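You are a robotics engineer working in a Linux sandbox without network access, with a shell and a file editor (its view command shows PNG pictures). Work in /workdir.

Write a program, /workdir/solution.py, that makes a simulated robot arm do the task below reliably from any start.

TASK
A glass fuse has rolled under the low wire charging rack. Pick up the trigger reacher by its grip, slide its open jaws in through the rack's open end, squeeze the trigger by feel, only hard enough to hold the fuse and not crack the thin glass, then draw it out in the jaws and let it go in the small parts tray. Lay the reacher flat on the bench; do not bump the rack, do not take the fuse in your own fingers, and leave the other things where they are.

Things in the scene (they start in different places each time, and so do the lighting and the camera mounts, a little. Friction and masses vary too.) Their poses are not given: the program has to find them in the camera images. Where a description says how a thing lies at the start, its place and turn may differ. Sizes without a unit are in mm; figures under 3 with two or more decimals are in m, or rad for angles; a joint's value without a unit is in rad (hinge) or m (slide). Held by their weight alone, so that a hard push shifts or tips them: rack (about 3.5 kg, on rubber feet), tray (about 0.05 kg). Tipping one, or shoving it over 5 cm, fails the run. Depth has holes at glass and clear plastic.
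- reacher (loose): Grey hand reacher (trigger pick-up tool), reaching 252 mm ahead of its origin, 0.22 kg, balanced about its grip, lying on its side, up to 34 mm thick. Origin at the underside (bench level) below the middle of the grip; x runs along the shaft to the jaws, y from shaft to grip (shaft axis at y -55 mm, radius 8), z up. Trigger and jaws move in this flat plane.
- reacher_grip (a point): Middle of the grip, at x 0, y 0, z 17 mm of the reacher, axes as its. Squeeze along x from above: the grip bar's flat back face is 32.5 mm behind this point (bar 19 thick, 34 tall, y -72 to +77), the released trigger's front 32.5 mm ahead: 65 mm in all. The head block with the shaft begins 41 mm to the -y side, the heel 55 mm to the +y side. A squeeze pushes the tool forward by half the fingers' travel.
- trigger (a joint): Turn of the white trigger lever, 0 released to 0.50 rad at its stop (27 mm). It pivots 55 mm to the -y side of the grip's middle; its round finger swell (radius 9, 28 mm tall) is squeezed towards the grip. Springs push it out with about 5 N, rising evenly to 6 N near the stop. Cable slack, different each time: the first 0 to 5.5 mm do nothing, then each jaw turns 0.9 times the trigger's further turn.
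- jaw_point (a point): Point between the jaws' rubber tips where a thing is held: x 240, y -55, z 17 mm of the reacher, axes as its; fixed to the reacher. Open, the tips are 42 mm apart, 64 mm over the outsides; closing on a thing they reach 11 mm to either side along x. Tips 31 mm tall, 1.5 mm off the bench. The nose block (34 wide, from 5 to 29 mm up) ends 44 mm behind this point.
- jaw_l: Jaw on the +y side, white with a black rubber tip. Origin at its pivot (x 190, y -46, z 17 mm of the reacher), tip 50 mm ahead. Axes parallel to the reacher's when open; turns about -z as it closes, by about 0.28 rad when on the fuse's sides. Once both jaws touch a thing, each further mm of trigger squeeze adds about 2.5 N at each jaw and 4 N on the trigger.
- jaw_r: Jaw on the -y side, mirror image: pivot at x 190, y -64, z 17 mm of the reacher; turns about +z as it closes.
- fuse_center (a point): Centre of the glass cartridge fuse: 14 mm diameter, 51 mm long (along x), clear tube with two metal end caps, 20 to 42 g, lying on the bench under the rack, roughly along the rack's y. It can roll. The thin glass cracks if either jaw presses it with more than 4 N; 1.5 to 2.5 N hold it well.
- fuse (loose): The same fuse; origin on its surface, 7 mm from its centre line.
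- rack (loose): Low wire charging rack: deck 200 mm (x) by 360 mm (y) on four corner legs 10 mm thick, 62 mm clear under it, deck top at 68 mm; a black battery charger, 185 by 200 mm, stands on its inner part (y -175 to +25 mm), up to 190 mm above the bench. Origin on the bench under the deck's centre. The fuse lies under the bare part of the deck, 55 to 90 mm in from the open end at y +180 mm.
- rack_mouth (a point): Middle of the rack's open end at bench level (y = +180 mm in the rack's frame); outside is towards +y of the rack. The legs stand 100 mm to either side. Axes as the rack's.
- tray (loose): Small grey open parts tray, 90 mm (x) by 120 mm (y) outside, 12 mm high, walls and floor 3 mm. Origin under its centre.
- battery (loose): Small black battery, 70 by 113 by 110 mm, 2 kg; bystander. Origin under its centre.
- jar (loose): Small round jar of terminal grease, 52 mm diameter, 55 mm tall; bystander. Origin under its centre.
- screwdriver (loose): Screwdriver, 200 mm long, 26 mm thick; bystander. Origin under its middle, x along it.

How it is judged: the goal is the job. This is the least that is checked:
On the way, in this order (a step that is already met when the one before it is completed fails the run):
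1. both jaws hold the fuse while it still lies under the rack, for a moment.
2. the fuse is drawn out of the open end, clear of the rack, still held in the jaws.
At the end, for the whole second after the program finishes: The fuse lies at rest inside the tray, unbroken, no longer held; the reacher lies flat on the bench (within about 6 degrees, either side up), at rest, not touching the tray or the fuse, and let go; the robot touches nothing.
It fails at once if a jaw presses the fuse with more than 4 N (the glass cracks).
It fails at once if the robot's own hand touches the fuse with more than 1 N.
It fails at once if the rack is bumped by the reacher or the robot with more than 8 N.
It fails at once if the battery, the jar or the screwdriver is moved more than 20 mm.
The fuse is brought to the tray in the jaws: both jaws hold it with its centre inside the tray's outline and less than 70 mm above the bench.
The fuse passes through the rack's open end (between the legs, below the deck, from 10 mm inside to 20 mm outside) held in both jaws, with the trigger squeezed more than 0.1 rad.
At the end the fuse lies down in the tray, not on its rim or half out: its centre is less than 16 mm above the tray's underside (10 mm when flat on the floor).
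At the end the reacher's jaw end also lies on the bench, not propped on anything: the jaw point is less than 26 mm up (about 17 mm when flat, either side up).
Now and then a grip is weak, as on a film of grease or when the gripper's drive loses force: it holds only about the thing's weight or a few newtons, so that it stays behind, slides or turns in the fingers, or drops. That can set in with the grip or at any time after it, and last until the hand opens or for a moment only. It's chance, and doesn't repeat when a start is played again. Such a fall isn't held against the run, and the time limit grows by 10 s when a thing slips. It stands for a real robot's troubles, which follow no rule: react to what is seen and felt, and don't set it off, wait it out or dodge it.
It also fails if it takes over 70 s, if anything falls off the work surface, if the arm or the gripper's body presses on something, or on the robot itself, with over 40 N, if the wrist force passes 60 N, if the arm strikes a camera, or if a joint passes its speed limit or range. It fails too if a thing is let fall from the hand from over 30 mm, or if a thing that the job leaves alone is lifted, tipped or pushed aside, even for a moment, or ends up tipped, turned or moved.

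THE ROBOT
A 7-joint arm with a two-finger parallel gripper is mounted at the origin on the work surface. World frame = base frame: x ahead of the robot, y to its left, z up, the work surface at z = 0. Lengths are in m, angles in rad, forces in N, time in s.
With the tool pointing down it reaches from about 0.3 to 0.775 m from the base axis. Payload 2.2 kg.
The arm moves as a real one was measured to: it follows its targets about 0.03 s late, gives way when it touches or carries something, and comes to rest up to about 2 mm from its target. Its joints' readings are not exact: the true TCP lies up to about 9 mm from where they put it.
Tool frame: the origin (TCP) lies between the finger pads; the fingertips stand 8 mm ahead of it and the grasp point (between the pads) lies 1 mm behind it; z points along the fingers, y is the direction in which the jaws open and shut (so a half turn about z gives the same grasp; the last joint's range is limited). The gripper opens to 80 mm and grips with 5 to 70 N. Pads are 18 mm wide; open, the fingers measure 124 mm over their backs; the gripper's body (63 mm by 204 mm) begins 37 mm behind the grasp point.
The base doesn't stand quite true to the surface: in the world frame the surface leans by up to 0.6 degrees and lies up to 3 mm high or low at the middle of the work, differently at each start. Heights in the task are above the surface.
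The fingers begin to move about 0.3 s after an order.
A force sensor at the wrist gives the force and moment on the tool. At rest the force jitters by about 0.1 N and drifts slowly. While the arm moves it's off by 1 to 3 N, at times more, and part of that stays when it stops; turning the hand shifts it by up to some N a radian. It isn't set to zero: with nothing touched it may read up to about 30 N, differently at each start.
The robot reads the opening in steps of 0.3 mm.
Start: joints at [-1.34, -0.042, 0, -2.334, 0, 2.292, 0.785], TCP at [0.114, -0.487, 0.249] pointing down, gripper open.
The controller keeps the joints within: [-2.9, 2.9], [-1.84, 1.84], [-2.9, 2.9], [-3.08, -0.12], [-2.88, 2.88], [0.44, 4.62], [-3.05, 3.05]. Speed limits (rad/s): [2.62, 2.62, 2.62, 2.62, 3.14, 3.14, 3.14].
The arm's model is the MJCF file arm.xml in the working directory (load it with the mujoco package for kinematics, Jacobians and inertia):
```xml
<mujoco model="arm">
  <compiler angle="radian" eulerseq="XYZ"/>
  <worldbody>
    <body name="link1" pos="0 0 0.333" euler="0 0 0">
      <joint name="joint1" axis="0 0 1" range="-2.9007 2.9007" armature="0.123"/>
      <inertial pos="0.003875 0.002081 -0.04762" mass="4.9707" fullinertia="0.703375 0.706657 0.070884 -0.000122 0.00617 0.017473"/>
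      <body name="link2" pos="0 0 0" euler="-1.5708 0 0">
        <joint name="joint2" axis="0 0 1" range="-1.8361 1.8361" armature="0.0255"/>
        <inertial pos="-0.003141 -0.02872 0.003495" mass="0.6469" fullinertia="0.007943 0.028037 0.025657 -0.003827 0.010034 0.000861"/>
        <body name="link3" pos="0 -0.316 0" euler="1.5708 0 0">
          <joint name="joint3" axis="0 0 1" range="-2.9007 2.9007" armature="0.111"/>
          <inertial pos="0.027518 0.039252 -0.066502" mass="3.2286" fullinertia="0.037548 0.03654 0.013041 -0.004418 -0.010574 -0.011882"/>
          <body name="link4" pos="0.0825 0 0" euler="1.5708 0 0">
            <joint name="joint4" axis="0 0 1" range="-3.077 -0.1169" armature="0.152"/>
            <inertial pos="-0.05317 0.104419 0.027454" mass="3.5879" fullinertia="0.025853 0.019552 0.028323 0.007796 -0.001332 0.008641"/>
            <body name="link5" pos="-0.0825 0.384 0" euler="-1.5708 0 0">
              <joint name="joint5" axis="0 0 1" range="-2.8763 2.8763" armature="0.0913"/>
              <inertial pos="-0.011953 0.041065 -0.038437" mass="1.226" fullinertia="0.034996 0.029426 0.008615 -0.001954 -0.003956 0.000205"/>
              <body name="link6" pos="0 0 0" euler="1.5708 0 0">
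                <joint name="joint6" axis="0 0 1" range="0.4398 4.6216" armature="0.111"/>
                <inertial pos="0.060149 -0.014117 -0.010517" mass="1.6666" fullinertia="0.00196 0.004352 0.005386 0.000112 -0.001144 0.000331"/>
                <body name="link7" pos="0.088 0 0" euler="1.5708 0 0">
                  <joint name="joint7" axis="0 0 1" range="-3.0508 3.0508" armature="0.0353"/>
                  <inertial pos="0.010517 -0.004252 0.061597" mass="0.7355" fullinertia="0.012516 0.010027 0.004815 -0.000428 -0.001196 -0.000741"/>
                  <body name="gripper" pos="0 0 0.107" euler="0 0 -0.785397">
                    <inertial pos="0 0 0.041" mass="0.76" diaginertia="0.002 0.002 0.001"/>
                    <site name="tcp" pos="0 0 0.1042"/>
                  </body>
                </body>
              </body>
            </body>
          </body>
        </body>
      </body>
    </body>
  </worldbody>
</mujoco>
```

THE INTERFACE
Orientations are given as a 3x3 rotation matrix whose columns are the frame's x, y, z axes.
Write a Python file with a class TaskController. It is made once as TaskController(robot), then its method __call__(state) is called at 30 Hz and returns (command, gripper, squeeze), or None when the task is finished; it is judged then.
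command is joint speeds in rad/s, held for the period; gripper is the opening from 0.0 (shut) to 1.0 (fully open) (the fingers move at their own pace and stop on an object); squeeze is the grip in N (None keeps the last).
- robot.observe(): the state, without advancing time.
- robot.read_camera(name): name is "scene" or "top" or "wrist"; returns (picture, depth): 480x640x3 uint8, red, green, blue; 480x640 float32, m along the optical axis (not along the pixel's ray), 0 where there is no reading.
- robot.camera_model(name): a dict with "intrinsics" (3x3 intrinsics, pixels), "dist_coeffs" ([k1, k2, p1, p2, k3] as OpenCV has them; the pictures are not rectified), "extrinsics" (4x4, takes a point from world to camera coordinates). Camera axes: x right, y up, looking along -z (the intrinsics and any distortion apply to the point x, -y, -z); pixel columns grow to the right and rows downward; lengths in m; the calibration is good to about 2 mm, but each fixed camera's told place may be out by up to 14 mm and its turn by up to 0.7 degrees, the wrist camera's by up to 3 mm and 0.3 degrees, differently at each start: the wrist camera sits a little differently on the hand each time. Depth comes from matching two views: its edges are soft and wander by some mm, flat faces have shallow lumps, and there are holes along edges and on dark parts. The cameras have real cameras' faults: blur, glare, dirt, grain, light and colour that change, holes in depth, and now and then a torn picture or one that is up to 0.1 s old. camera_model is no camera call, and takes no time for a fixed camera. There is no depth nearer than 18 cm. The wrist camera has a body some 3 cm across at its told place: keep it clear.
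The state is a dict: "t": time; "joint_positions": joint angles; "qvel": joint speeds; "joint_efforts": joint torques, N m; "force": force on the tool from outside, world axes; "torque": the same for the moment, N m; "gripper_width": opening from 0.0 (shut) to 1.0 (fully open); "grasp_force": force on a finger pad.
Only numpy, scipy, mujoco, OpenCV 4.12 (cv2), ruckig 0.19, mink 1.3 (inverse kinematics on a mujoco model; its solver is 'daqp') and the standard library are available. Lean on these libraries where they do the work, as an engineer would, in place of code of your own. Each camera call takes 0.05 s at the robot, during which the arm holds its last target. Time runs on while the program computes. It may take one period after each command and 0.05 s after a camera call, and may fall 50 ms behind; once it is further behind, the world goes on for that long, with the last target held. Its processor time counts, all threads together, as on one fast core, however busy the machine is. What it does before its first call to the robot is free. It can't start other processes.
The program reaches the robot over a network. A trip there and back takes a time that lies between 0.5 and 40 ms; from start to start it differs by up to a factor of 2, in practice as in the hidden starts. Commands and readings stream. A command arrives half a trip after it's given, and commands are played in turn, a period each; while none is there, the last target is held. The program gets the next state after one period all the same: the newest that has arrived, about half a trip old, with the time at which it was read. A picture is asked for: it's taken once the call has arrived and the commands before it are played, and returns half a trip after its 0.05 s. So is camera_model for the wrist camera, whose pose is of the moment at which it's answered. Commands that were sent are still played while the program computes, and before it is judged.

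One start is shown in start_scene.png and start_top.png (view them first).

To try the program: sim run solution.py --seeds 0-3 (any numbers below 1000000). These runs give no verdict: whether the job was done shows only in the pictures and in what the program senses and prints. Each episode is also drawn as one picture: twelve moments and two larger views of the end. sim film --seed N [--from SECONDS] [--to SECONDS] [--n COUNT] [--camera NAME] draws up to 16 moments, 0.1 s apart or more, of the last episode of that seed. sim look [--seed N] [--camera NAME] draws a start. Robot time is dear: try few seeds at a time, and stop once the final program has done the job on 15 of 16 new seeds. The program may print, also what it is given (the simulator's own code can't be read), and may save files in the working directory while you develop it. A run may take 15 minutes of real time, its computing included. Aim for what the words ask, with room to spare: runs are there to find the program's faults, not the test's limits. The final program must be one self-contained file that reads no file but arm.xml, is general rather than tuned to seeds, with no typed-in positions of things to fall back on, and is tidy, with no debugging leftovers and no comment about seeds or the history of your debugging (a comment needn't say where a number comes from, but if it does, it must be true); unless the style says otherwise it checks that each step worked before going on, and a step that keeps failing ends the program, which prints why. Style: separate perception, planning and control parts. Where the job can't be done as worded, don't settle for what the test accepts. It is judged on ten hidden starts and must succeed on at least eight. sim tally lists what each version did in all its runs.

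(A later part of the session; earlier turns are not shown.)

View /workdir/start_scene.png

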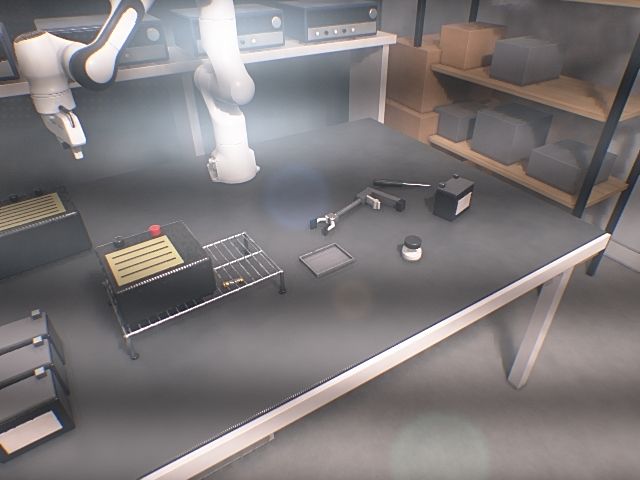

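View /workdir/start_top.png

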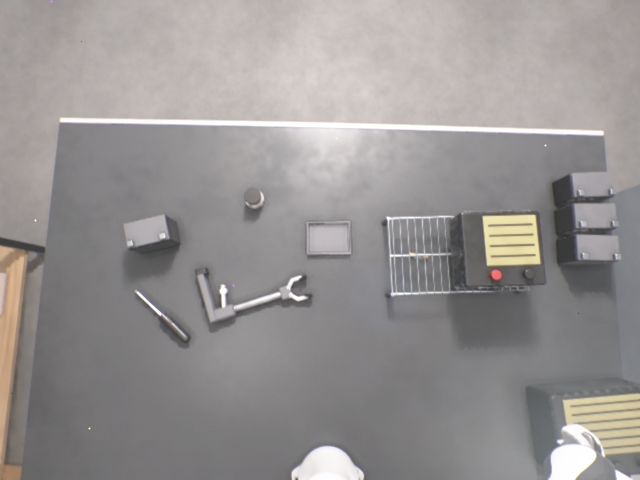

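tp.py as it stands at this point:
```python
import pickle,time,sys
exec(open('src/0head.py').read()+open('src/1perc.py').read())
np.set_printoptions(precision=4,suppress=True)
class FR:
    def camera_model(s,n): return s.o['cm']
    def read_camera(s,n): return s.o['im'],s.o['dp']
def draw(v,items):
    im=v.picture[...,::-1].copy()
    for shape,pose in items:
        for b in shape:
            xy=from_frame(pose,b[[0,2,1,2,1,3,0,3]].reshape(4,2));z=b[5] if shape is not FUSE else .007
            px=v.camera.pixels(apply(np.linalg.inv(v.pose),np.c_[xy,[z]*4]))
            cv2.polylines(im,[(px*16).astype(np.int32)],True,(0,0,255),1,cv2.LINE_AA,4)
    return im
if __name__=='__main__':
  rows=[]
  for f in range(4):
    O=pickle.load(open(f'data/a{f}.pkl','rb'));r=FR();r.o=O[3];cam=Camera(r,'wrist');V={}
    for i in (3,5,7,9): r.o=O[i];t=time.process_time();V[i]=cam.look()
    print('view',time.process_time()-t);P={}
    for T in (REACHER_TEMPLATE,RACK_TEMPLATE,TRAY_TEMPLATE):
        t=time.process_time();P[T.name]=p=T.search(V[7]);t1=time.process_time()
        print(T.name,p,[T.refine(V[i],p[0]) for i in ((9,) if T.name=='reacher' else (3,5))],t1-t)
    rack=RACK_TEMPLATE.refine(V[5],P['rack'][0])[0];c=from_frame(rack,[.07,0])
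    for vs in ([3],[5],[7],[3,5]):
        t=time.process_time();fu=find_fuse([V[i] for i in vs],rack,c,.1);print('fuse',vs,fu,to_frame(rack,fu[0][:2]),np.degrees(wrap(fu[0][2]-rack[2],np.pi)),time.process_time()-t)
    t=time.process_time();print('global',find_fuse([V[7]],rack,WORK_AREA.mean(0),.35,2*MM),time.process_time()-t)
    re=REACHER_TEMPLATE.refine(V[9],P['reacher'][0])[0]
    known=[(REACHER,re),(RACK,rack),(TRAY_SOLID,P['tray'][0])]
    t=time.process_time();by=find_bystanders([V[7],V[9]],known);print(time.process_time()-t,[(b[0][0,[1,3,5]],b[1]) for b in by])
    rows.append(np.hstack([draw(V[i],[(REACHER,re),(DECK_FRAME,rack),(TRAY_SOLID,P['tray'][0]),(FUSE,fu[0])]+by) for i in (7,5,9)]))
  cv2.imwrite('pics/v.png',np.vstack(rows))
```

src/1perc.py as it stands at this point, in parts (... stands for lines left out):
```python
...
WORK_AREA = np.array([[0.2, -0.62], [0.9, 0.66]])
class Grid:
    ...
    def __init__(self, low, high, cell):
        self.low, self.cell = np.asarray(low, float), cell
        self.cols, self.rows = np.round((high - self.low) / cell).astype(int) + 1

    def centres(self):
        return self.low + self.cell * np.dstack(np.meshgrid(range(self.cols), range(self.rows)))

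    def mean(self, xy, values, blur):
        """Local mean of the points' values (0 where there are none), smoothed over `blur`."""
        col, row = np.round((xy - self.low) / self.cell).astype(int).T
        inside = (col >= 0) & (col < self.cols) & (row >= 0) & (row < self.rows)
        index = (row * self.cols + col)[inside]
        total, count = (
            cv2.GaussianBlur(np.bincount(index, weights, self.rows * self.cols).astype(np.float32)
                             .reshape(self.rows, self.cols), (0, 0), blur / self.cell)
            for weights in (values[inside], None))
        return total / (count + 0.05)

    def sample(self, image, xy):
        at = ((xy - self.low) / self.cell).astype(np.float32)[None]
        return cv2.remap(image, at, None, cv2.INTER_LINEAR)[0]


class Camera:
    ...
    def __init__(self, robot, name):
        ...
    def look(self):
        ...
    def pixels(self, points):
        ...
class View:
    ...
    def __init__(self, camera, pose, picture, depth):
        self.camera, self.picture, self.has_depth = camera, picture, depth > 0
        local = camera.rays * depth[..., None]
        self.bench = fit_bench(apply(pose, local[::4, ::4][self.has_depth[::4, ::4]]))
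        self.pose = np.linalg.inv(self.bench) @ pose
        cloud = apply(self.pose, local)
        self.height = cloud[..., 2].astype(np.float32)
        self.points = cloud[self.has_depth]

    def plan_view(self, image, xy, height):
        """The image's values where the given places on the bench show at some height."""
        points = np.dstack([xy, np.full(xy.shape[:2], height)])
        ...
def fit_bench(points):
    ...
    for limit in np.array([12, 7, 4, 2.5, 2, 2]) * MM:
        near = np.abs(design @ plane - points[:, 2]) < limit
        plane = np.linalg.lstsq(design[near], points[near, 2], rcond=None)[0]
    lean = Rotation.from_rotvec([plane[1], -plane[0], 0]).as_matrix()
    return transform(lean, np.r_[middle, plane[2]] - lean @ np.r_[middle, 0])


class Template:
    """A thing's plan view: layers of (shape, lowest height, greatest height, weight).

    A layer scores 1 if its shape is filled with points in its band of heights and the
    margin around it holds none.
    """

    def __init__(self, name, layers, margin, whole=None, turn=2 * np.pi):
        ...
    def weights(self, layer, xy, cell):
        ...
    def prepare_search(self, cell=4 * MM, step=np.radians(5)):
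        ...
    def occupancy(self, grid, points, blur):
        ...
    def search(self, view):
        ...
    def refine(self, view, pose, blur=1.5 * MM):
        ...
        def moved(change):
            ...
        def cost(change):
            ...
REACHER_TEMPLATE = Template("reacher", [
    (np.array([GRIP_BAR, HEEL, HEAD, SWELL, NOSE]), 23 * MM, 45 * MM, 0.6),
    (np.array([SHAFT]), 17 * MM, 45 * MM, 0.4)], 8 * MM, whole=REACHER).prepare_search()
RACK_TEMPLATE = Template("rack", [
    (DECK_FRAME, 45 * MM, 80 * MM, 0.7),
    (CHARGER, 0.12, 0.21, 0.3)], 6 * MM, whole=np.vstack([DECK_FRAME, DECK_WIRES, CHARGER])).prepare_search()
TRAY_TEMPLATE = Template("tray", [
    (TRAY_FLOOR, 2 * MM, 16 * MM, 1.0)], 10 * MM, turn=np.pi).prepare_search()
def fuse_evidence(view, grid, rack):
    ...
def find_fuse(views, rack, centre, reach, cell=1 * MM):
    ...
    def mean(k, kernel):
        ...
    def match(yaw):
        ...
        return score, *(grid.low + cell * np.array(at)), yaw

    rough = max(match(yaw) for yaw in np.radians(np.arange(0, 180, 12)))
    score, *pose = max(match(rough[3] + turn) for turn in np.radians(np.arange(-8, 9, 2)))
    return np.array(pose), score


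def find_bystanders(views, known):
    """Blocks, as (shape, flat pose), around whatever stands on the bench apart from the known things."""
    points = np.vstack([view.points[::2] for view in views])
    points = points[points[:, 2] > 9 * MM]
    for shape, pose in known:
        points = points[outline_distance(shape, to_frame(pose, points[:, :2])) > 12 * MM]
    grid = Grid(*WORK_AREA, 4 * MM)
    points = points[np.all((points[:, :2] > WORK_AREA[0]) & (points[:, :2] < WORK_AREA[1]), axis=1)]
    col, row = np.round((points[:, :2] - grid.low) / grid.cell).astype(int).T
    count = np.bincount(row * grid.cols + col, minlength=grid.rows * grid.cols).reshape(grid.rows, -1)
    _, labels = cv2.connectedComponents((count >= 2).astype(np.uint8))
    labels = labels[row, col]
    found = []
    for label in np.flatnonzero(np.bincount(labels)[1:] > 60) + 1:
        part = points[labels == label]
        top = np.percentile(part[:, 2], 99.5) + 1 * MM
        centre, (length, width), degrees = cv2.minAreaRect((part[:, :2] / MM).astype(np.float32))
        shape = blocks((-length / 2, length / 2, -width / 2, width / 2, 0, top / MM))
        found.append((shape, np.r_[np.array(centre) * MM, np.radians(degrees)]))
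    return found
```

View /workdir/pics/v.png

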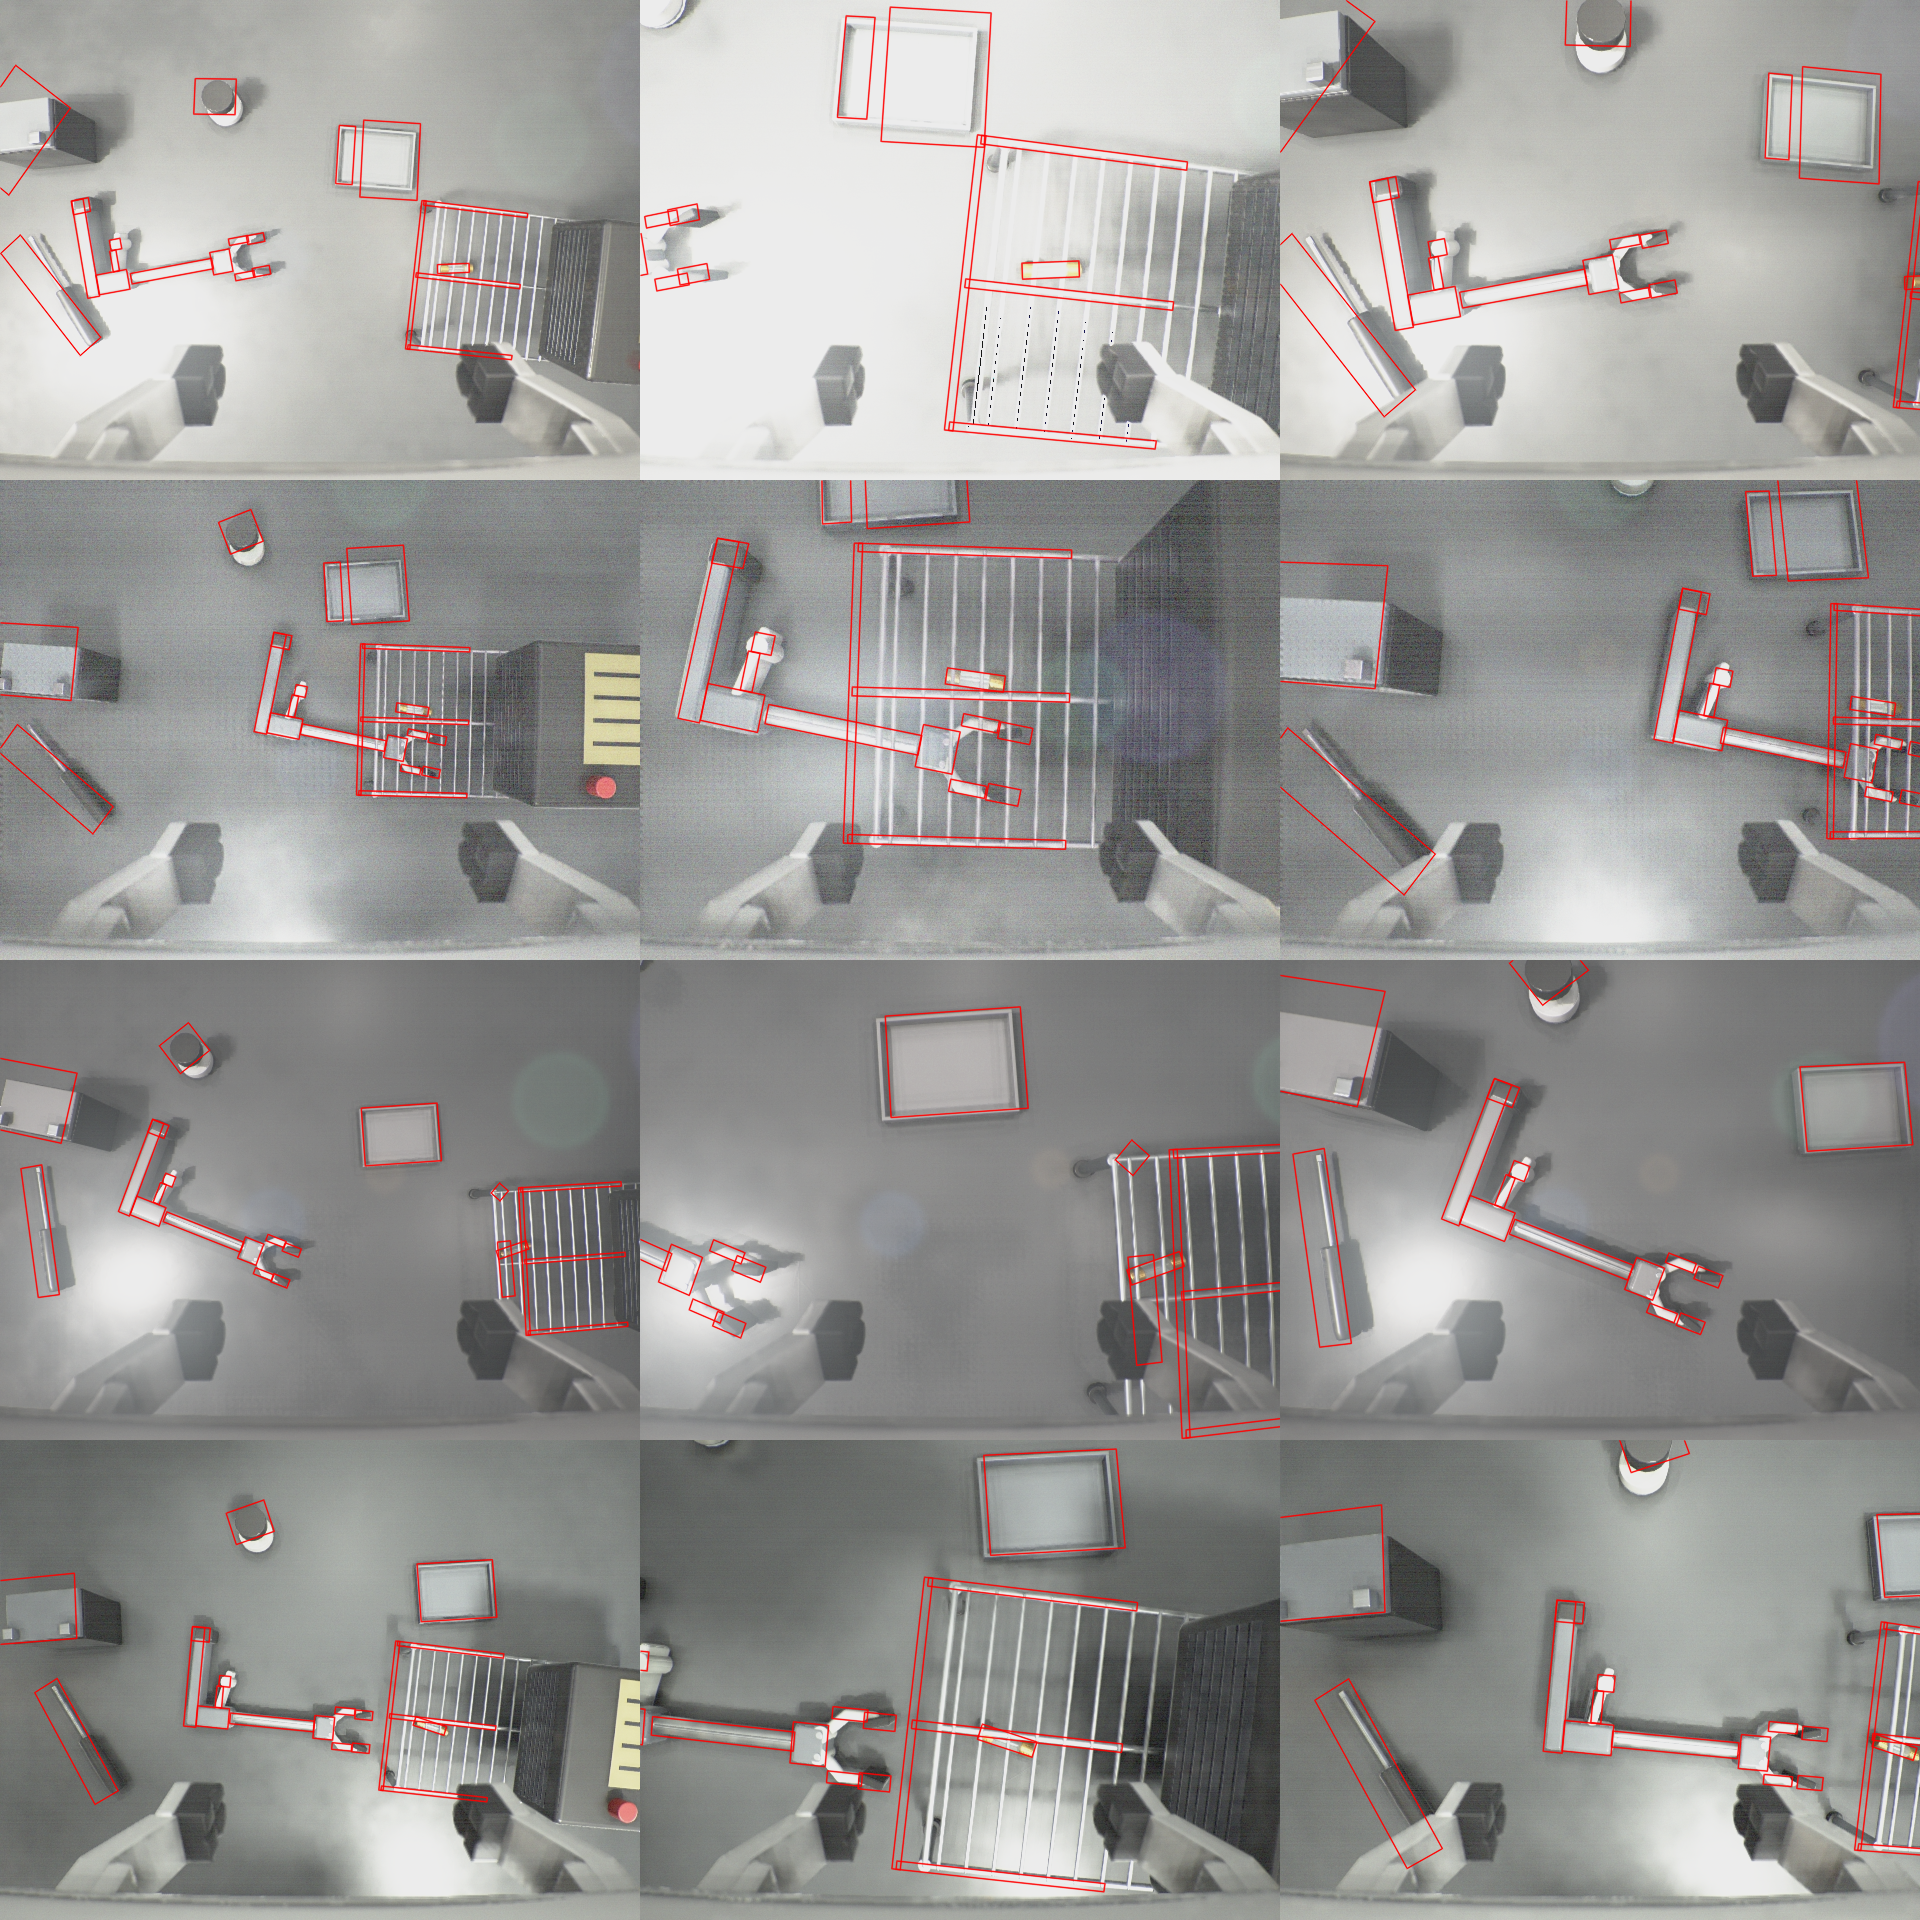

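```bash
cd /workdir; python - <<'E'
s=open('src/1perc.py').read()
a=s.index('    def mean(self, xy, values, blur)');b=s.index('    def sample(')
s=s[:a]+s[b:]
s=s.replace('''        self.height = cloud[..., 2].astype(np.float32)
        self.points = cloud[self.has_depth]
''','''        self.points = cloud[self.has_depth]
        # Holes along edges take the height of the nearest higher thing; wide ones stay negative.
        height = np.where(self.has_depth, cloud[..., 2], -1).astype(np.float32)
        self.height = np.where(self.has_depth, height, cv2.dilate(height, np.ones((3, 3))))
''')
a=s.index('class Template:');b=s.index('def find_bystanders')
s=s[:a]+'''@dataclass
class Layer:
    """A part of a thing's plan view: its cue should fill `shape` and be absent from a margin round `solid`."""
    shape: np.ndarray
    cue: callable
    weight: float
    margin: float
    solid: np.ndarray = None

    def kernel(self, xy, cell):
        distance = outline_distance(self.shape, xy)
        outside = distance if self.solid is None else outline_distance(self.solid, xy)
        fill = np.clip(0.5 - distance / cell, 0, 1)
        free = (distance < self.margin) * np.clip(0.5 + outside / cell, 0, 1)
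        return (self.weight * (fill / fill.sum() - free / free.sum())).astype(np.float32)


class Template:
    """Finds a thing's flat pose by matching its layers to plan views; a perfect match scores 1."""
    FINE = 1 * MM

    def __init__(self, name, layers, least_score, cell, step, turn=2 * np.pi):
        self.name, self.layers, self.least_score, self.cell = name, layers, least_score, cell
        whole, margin = np.vstack([layer.shape for layer in layers]), max(layer.margin for layer in layers)
        low, high = whole[:, [0, 2]].min(0) - margin, whole[:, [1, 3]].max(0) + margin
        self.middle, self.radius = (low + high) / 2, np.linalg.norm(high - low) / 2
        spacing = max(self.FINE, cell / 3)
        xy = Grid(low, high, spacing).centres().reshape(-1, 2)
        kernels = [layer.kernel(xy, spacing) for layer in layers]
        self.samples = [(xy[k != 0][::1 + np.count_nonzero(k) // 30000],
                         k[k != 0][::1 + np.count_nonzero(k) // 30000]) for k in kernels]
        half = np.full(2, np.ceil(self.radius / cell) * cell)
        around = Grid(-half, half, cell).centres()
        self.turned = {yaw: [layer.kernel(to_frame([0, 0, yaw], around) + self.middle, cell) for layer in layers]
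                       for yaw in np.arange(0, turn, np.radians(step))}

    def maps(self, views, grid):
        xy = grid.centres()
        return [cv2.GaussianBlur(sum(layer.cue(view, xy) for view in views) / len(views), (0, 0), 0.8)
                for layer in self.layers]

    def search(self, views, area=WORK_AREA):
        """The best match in an area of the bench."""
        grid = Grid(*area, self.cell)
        halved = Grid(grid.low, area[1] + self.cell, self.cell / 2)
        maps = [image[::2, ::2][:grid.rows, :grid.cols] for image in self.maps(views, halved)]
        best = (-1, None)
        for yaw, kernels in self.turned.items():
            scores = sum(cv2.filter2D(image, -1, kernel, borderType=cv2.BORDER_CONSTANT)
                         for image, kernel in zip(maps, kernels))
            _, score, _, cell = cv2.minMaxLoc(scores)
            if score > best[0]:
                origin = from_frame(np.r_[grid.low + self.cell * np.array(cell), yaw], -self.middle)
                best = (score, np.r_[origin, wrap(yaw)])
        return self.refine(views, best[1])

    def refine(self, views, pose):
        """The best match near a pose."""
        centre, reach = from_frame(pose, self.middle), self.radius + 0.02
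        grid = Grid(centre - reach, centre + reach, max(self.FINE, self.cell / 4))
        maps = self.maps(views, grid)

        def moved(change):
            yaw = pose[2] + change[2] / self.radius
            return np.r_[from_frame(np.r_[centre + change[:2], yaw], -self.middle), yaw]

        def cost(change):
            at = moved(change)
            return -sum(grid.sample(image, from_frame(at, xy)) @ weights
                        for image, (xy, weights) in zip(maps, self.samples))

        simplex = np.vstack([np.full(3, -1 * MM), 4 * MM * np.eye(3)])
        fit = minimize(cost, simplex[0], method="Nelder-Mead",
                       options=dict(initial_simplex=simplex, xatol=0.1 * MM, fatol=1e-3, maxfev=150))
        self.score = -fit.fun
        if self.score < self.least_score:
            raise StepFailed(f"the {self.name} was not found (match {self.score:.2f})")
        return moved(fit.x)


def standing(low, high, level):
    """Cue: something between two heights, taken to lie at `level` (all in mm)."""
    return lambda view, xy: view.plan_view((view.height > low * MM) & (view.height < high * MM), xy, level * MM)


def brass(view, xy):
    """Cue: the yellow of the fuse's caps, anywhere but on tall things."""
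    red, green, blue = cv2.split(view.picture.astype(np.float32))
    yellow = cv2.GaussianBlur((red + green) / 2 - blue, (0, 0), 0.8)
    tint = cv2.medianBlur(np.clip(yellow[::4, ::4] + 128, 0, 255).astype(np.uint8), 15) - np.float32(128)
    yellow -= cv2.resize(tint, yellow.shape[::-1])
    return view.plan_view(np.clip((yellow - 6) / 25, 0, 1) * (view.height < 0.08), xy, FUSE_RADIUS + 1 * MM)


def glass(view, xy):
    """Cue: a hole in depth that is wider than those along edges."""
    holes = cv2.morphologyEx((~view.has_depth).astype(np.uint8), cv2.MORPH_OPEN, np.ones((4, 4)), anchor=(-1, -1))
    return view.plan_view(holes, xy, FUSE_RADIUS)


REACHER_TEMPLATE = Template("reacher", [
    Layer(np.array([GRIP_BAR, HEEL, HEAD, SWELL, NOSE]), standing(20, 45, 30), 0.6, 8 * MM, REACHER),
    Layer(np.array([SHAFT]), standing(14, 45, 19), 0.4, 8 * MM, REACHER)], 0.0, 5 * MM, 6)
RACK_TEMPLATE = Template("rack", [
    Layer(blocks((-3, 150, -103, 103, 62, 68)), standing(12, 80, 65), 0.6, 25 * MM, RACK),
    Layer(np.vstack([DECK_FRAME, DECK_WIRES]), standing(30, 80, 65), 0.3, 9 * MM),
    Layer(blocks((155, 200, -93, 93, 68, 190)), standing(90, 210, 130), 0.1, 25 * MM, RACK)], 0.0, 6 * MM, 6)
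TRAY_TEMPLATE = Template("tray", [
    Layer(TRAY_FLOOR, standing(1.8, 16, 7), 0.7, 10 * MM),
    Layer(TRAY_WALLS, standing(5, 16, 10), 0.3, 8 * MM)], 0.0, 4 * MM, 6, turn=np.pi)
FUSE_TEMPLATE = Template("fuse", [
    Layer(FUSE_CAPS, brass, 0.55, 6 * MM),
    Layer(FUSE_GLASS, glass, 0.3, 6 * MM),
    Layer(FUSE_CAPS, standing(6, 19, 10), 0.15, 6 * MM, FUSE)], 0.0, 2.5 * MM, 10, turn=np.pi)


'''+s[b:]
s=s.replace('''[(xy[k != 0][::1 + np.count_nonzero(k) // 30000],
                         k[k != 0][::1 + np.count_nonzero(k) // 30000]) for k in kernels]''','[(xy[kernel != 0], kernel[kernel != 0]) for kernel in kernels]')
s=s.replace('np.ones((4, 4)), anchor=(-1, -1))','np.ones((5, 5)))')
open('src/1perc.py','w').write(s)
t=open('tp.py').read()
t=t[:t.index("    for T in (REACHER")]+'''    def tm(T,f,*a):
        t=time.process_time();p=getattr(T,f)(*a);print(' ',T.name,f,p,round(T.score,2),'t',round(time.process_time()-t,2));return p
    for T in (REACHER_TEMPLATE,RACK_TEMPLATE,TRAY_TEMPLATE):
        P[T.name]=p=tm(T,'search',[V[7]])
        for i in ((9,) if T.name=='reacher' else (3,5)): P[T.name]=tm(T,'refine',[V[i]],p)
    rack=P['rack'];c=from_frame(rack,[.07,0])
    tm(FUSE_TEMPLATE,'search',[V[7]])
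    for vs in ([3],[5],[3,5]): fu=tm(FUSE_TEMPLATE,'search',[V[i] for i in vs],np.array([c-.12,c+.12]))
    print(to_frame(rack,fu[:2]),np.degrees(wrap(fu[2]-rack[2],np.pi)))
    re=P['reacher']
    known=[(REACHER,re),(RACK,rack),(TRAY_SOLID,P['tray'])]
    by=find_bystanders([V[7],V[9]],known)
    rows.append(np.hstack([draw(V[i],[(REACHER,re),(DECK_FRAME,rack),(TRAY_SOLID,P['tray']),(FUSE,fu)]+by) for i in (7,5,9)]))
  cv2.imwrite('pics/v.png',np.vstack(rows))
'''
open('tp.py','w').write(t)
E
OMP_NUM_THREADS=1 python tp.py
```

View /workdir/pics/v.png

```text
view 0.016698239999999975
  reacher search [ 0.4913  0.3685 -1.398 ] 0.71 t 0.21
  reacher refine [ 0.4908  0.3676 -1.3937] 0.74 t 0.01
  rack search [ 0.4498 -0.1199 -1.6884] 0.43 t 0.27
  rack refine [ 0.4491 -0.1155 -1.688 ] 0.44 t 0.03
  rack refine [ 0.4495 -0.1158 -1.6884] 0.34 t 0.03
  tray search [ 0.6271 -0.0514  1.494 ] 0.58 t 0.18
  tray refine [ 0.6264 -0.0465  1.495 ] 0.65 t 0.01
  tray refine [ 0.626  -0.0465  1.4982] 0.7 t 0.01
  fuse search [ 0.4548 -0.1806  1.6024] 0.56 t 0.47
  fuse search [ 0.4548 -0.1749  1.6017] 0.6 t 0.05
  fuse search [ 0.4552 -0.1739  1.5739] 0.64 t 0.05
  fuse search [ 0.4551 -0.1748  1.5981] 0.62 t 0.06
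[0.0579 0.0125] 8.30487921779026
view 0.011593289999999978
  reacher search [ 0.5463  0.0893 -1.7627] 0.72 t 0.21
  reacher refine [ 0.5471  0.0904 -1.769 ] 0.75 t 0.01
  rack search [ 0.4985 -0.0432 -1.602 ] 0.5 t 0.28
  rack refine [ 0.4983 -0.0392 -1.5993] 0.5 t 0.03
  rack refine [ 0.4985 -0.039  -1.6005] 0.4 t 0.03
  tray search [ 0.6999 -0.034   1.6449] 0.58 t 0.18
  tray refine [ 0.6998 -0.0299  1.632 ] 0.63 t 0.02
  tray refine [ 0.6966 -0.029   1.6427] 0.35 t 0.01
  fuse search [ 0.5157 -0.1129  1.4517] 0.59 t 0.48
  fuse search [ 0.5154 -0.1078  1.424 ] 0.5 t 0.05
  fuse search [ 0.5159 -0.1073  1.4241] 0.6 t 0.05
  fuse search [ 0.5157 -0.1075  1.4291] 0.55 t 0.06
[0.068  0.0192] -6.417925198275292
view 0.012459370000000192
  reacher search [ 0.5397  0.2862 -1.9383] 0.74 t 0.22
  reacher refine [ 0.5383  0.2866 -1.9372] 0.8 t 0.01
  rack search [ 0.4092 -0.2174 -1.5054] 0.35 t 0.27
  rack refine [ 0.4095 -0.2123 -1.5094] 0.42 t 0.03
  rack refine [ 0.4094 -0.2123 -1.5051] 0.2 t 0.03
  tray search [ 0.5998 -0.0893  1.6373] 0.63 t 0.18
  tray refine [ 0.5992 -0.0842  1.6427] 0.66 t 0.01
  tray refine [ 0.599  -0.0834  1.6349] 0.7 t 0.02
  fuse search [ 0.4213 -0.2732  1.9081] 0.42 t 0.45
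  fuse search [ 0.4213 -0.2698  1.8726] 0.61 t 0.05
  fuse search [ 0.4216 -0.2704  1.8998] 0.53 t 0.05
  fuse search [ 0.4215 -0.2702  1.8847] 0.57 t 0.06
[0.0585 0.0083] 14.220013634545193
view 0.014541160000000275
  reacher search [ 0.5018  0.1998 -1.6722] 0.78 t 0.22
  reacher refine [ 0.5011  0.2031 -1.6674] 0.81 t 0.01
  rack search [ 0.4483 -0.0837 -1.6906] 0.46 t 0.27
  rack refine [ 0.4482 -0.0812 -1.6894] 0.48 t 0.03
  rack refine [ 0.4482 -0.0801 -1.6859] 0.37 t 0.03
  tray search [ 0.6361 -0.1763  1.6361] 0.61 t 0.17
  tray refine [ 0.636  -0.1746  1.637 ] 0.67 t 0.01
  tray refine [ 0.6364 -0.1725  1.6398] 0.72 t 0.01
  fuse search [ 0.4261 -0.1404  1.2803] 0.59 t 0.48
  fuse search [ 0.4263 -0.1373  1.2856] 0.54 t 0.05
  fuse search [ 0.4249 -0.1352  1.3633] 0.5 t 0.05
  fuse search [ 0.4262 -0.1365  1.2834] 0.51 t 0.06
[ 0.0586 -0.0153] -9.872610844326266
```

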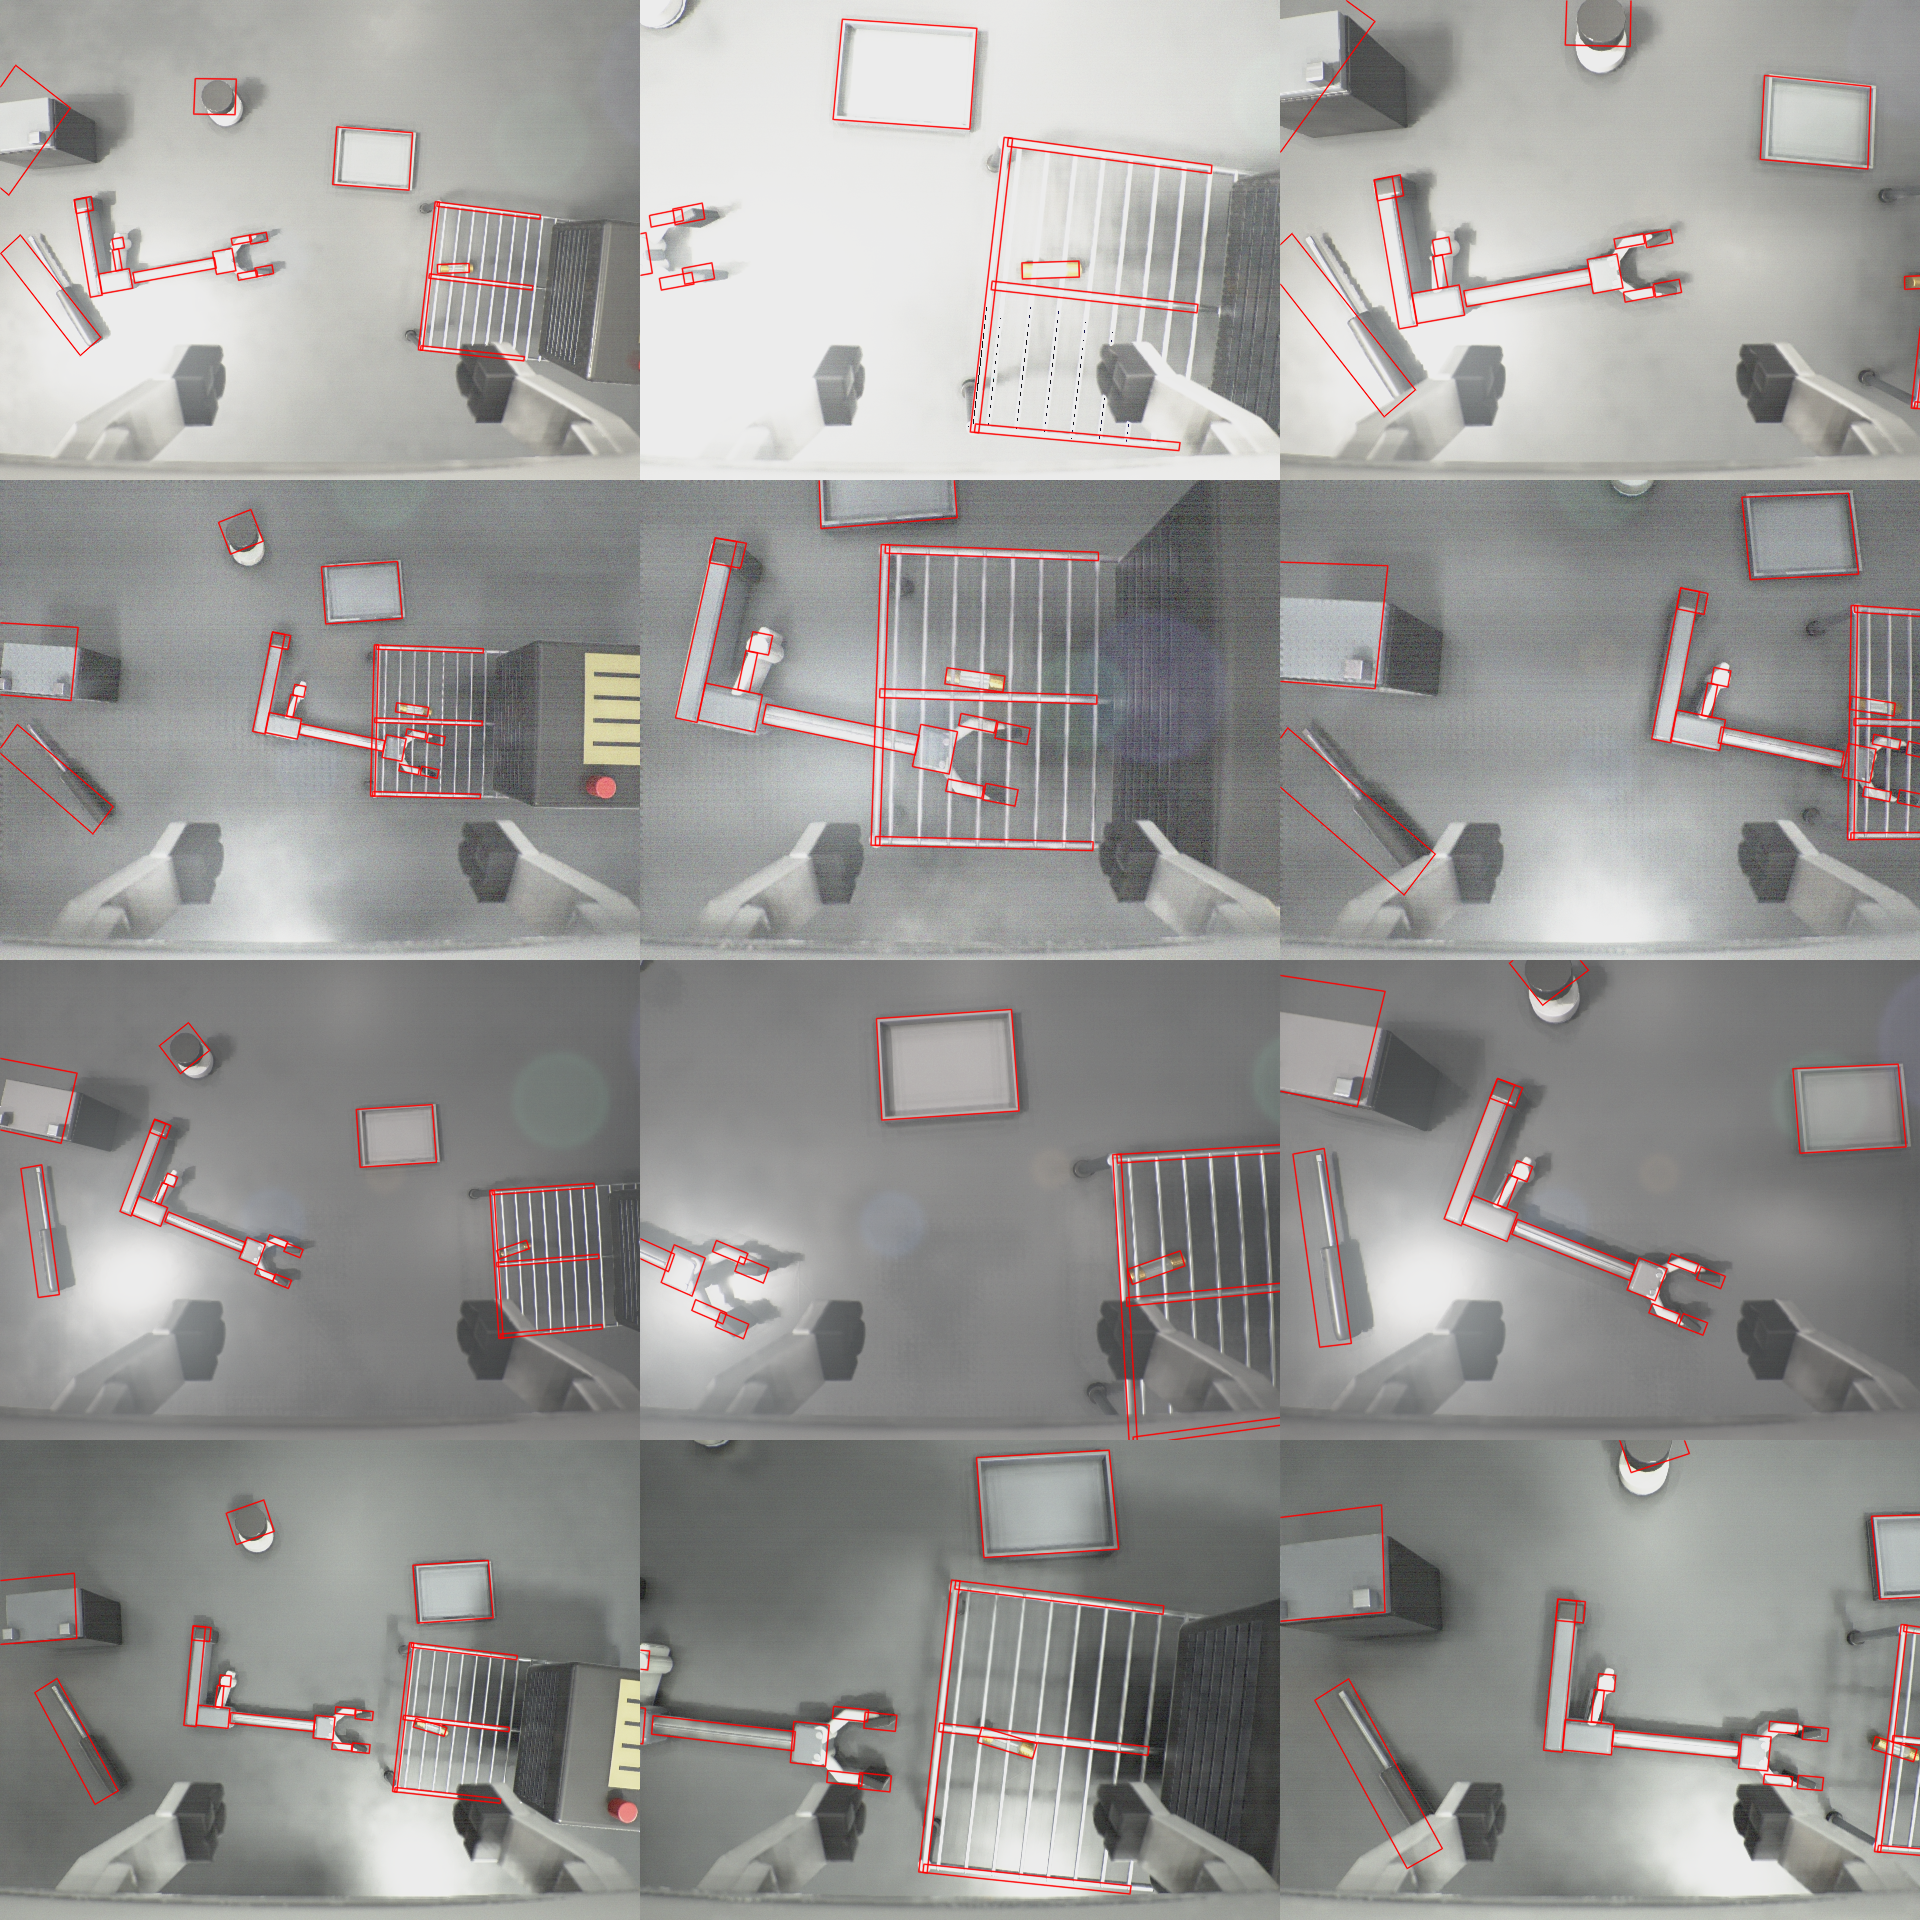

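```bash
cd /workdir; cat > src/3ctrl.py <<'E'
# ======================================================================================
# Control. Every action is a generator that yields one command per period.
# ======================================================================================

def timed(start, goal, speed, acceleration):
    """Jerk-limited motion from rest to rest, sampled once per period."""
    size = len(start)
    request, trajectory = ruckig.InputParameter(size), ruckig.Trajectory(size)
    request.current_position, request.target_position = list(start), list(goal)
    request.max_velocity, request.max_acceleration = [speed] * size, [acceleration] * size
    request.max_jerk = [8 * acceleration] * size
    request.synchronization = ruckig.Synchronization.Phase
    ruckig.Ruckig(size).calculate(request, trajectory)
    steps = max(1, int(np.ceil(trajectory.duration / DT)))
    return [np.array(trajectory.at_time(trajectory.duration * (i + 1) / steps)[0]) for i in range(steps)]


class Arm:
    """Moves the arm and the fingers, and keeps the latest readings."""
    MAX_OPENING = 80 * MM
    MAX_JOINT_SPEED = 1.8

    def __init__(self, state):
        model = mujoco.MjModel.from_xml_path("arm.xml")
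        self.kinematics = mink.Configuration(model)
        self.reach = mink.FrameTask("tcp", "site", position_cost=1.0, orientation_cost=0.5, lm_damping=0.05)
        self.posture = mink.PostureTask(model, cost=[0, 0, 0.02, 0, 0, 0, 0])
        self.posture.set_target(np.zeros(7))
        self.limits = [mink.ConfigurationLimit(model, min_distance_from_limits=0.06)]
        self.target = np.array(state["joint_positions"], float)
        self.opening, self.squeeze = self.MAX_OPENING, 10.0
        self.history = deque([state], maxlen=30)

    @property
    def time(self):
        return self.history[-1]["t"]

    def mean(self, key, count=4):
        return np.mean([state[key] for state in list(self.history)[-count:]], axis=0)

    def width(self, count=3):
        return self.mean("gripper_width", count) * self.MAX_OPENING

    def tool_pose(self, joints=None):
        self.kinematics.update(self.target if joints is None else joints)
        return self.kinematics.get_transform_frame_to_world("tcp", "site").as_matrix()

    def solve(self, pose, rounds):
        """Joint angles near the present ones that put the tool at a world pose."""
        self.kinematics.update(self.target)
        self.reach.set_target(mink.SE3.from_matrix(pose))
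        for _ in range(rounds):
            step = mink.solve_ik(self.kinematics, [self.reach, self.posture], 1.0, "daqp", 1e-6, limits=self.limits)
            self.kinematics.integrate_inplace(step / max(1.0, np.abs(step).max() / 0.3), 1.0)
        if np.linalg.norm(self.reach.compute_error(self.kinematics)) > 5 * MM:
            raise StepFailed("a pose is out of the arm's reach")
        return self.kinematics.q.copy()

    def step(self, joints):
        velocity = (joints - self.target) / DT
        velocity /= max(1.0, np.abs(velocity).max() / self.MAX_JOINT_SPEED)
        self.target = self.target + velocity * DT
        yield velocity, self.opening / self.MAX_OPENING, self.squeeze

    def wait(self, seconds):
        for _ in range(round(seconds / DT)):
            yield from self.step(self.target)

    def swing_to(self, pose):
        """Moves the empty hand to a world pose, straight in joint space."""
        for joints in timed(self.target, self.solve(pose, 20), 1.5, 4.0):
            yield from self.step(joints)

    def follow(self, pose_at, length, speed, acceleration):
        """Takes the tool through the world poses pose_at(0..1), a way `length` long."""
        length = max(length, 1e-4)
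        for (done,) in timed([0.0], [length], speed, acceleration):
            yield from self.step(self.solve(pose_at(done / length), 2))

    def line_to(self, pose, speed, acceleration=1.0):
        start = self.tool_pose()
        shift = pose[:3, 3] - start[:3, 3]
        turn = Rotation.from_matrix(pose[:3, :3] @ start[:3, :3].T).as_rotvec()
        yield from self.follow(
            lambda u: transform(Rotation.from_rotvec(u * turn).as_matrix() @ start[:3, :3], start[:3, 3] + u * shift),
            max(np.linalg.norm(shift), 0.25 * np.linalg.norm(turn)), speed, acceleration)


E
cat > src/exp1.py <<'E'
import pickle,os
def Rz(a): return Rotation.from_euler('z',a).as_matrix()
DOWN=np.array([[0,1,0],[1,0,0],[0,0,-1.]])
def held(p,travel=0):
    R=Rotation.from_euler('ZY',p[3:5]).as_matrix()
    return transform(R@DOWN,p[:3]+R@(np.array([-travel/2,.001,.021])-JAW_POINT))
class TaskController:
    def __init__(s,robot):
        s.r=robot;s.cam=Camera(robot,'wrist');s.top=Camera(robot,'top');s.arm=Arm(robot.observe());s.g=s.run();s.log=[];s.pics=[];s.tag=''
        s.mount=np.linalg.inv(s.arm.tool_pose())@s.cam.first_pose
    def view(s,xy,z,yaw,tilt):
        R=Rz(yaw)@Rotation.from_euler('x',tilt).as_matrix()@DOWN
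        yield from s.arm.swing_to(transform(R,np.r_[xy,z]-R@s.mount[:3,3]));yield from s.arm.wait(.2)
        s.snap('wrist');return s.cam.look()
    def snap(s,c):
        cm=s.r.camera_model(c);im,dp=s.r.read_camera(c);s.pics.append(dict(name=c,cm=cm,im=im,dp=dp,tag=s.tag))
    def run(s):
        a=s.arm
        v=yield from s.view([.53,.06],.56,-np.pi/2,.3)
        re=REACHER_TEMPLATE.search([v]);rack=RACK_TEMPLATE.search([v])
        v=yield from s.view(from_frame(rack,[.045,.04]),.33,rack[2],.2)
        rack=RACK_TEMPLATE.refine([v],rack);c=from_frame(rack,[.07,0]);fu=FUSE_TEMPLATE.search([v],np.array([c-.12,c+.12]))
        v=yield from s.view(from_frame(re,[.04,-.01]),.3,re[2],.2)
        re=REACHER_TEMPLATE.refine([v],re);B=v.bench;print(re,rack,fu,B)
        p=np.r_[from_frame(re,JAW_POINT[:2]),.017,re[2],0]
        up=lambda z,pi=0:p+[0,0,z,0,pi]
        yield from a.line_to(B@held(up(.06)),.3);yield from a.line_to(B@held(p),.12);yield from a.wait(.3);s.snap('wrist')
        s.tag='close';a.squeeze=9;a.opening=.0625;yield from a.wait(1.3);s.snap('wrist')
        s.tag='lift';yield from a.line_to(B@held(up(.02,.07)),.1,.5);yield from a.wait(.6);s.snap('wrist');s.snap('top');s.snap('scene')
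        s.tag='touch';yield from a.line_to(B@held(up(.008,.07)),.1,.5);yield from a.wait(.3)
        yield from a.line_to(B@held(up(-.004,.07)),.01,.5);yield from a.wait(.5);s.snap('wrist')
        s.tag='up';yield from a.line_to(B@held(up(.02,.07)),.02,.5);yield from a.wait(.3);s.snap('wrist')
        yaw=rack[2]+wrap(fu[2]-rack[2],np.pi);g=np.r_[fu[:2],.017+.005,yaw,.07];o=g.copy();o[:2]-=.13*heading(yaw)
        s.tag='go';yield from a.line_to(B@held(o+[0,0,.015,0,0],.02),.2,.5);yield from a.line_to(B@held(o,.02),.2,.5)
        s.tag='in';yield from a.line_to(B@held(g,.02),.1,.5);yield from a.wait(.3);s.snap('wrist');s.snap('top');s.snap('scene')
        s.tag='touch2';yield from a.line_to(B@held(g-[0,0,.004,0,0],.02),.01,.5);yield from a.wait(.3)
        s.tag='squeeze';a.opening=.051;yield from a.wait(.7)
        while a.opening>.038 and a.mean('grasp_force',2)<7.5:
            a.opening-=.004*DT;yield from a.wait(DT)
        yield from a.wait(.8);s.snap('wrist');s.snap('top')
        s.tag='lift2';yield from a.line_to(B@held(g+[0,0,.01,0,0],.02),.02,.5);yield from a.wait(1);s.snap('wrist');s.snap('top')
        s.tag='out';yield from a.line_to(B@held(o+[0,0,.01,0,0],.02),.1,.5);yield from a.wait(1);s.snap('wrist');s.snap('top');s.snap('scene')
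        k=len(os.listdir('data'));pickle.dump((s.log,s.pics),open(f'data/e{k}.pkl','wb'));print(k)
    def __call__(s,st):
        s.arm.history.append(st);s.log.append(dict(st,tag=s.tag,op=s.arm.opening,T=s.arm.tool_pose(st['joint_positions']),Tc=s.arm.tool_pose()))
        return next(s.g,None)
E
cat src/0head.py src/1perc.py src/3ctrl.py src/exp1.py > exp.py; sim run exp.py --seeds 0; python -c "import matplotlib"
```

```text
seed 0: ran (31.13 s, 0.68 s of it while the program computed)
  peaks (forces smoothed over 0.04 s; joint_speed as a share of its limit): {'wrist_N': 5.19, 'joint_speed': 0.59}
  printed:
    [ 0.4927816   0.36658131 -1.40087658] [ 0.44954462 -0.11376115 -1.68449947] [ 0.45540894 -0.17365723  1.59506991] [[ 9.99949370e-01  2.52441829e-06  1.00626898e-02  2.77960931e-05]
     [ 2.52441829e-06  9.99999874e-01 -5.01725536e-04 -1.38591271e-06]
     [-1.00626898e-02  5.01725536e-04  9.99949244e-01  1.80258942e-03]
     [ 0.00000000e+00  0.00000000e+00  0.00000000e+00  1.00000000e+00]]
    4
seed 0 drawn, picture: /workdir/pics/film_6_0.png
1 run
Traceback (most recent call last):
  File "<string>", line 1, in <module>
    import matplotlib
ModuleNotFoundError: No module named 'matplotlib'
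```

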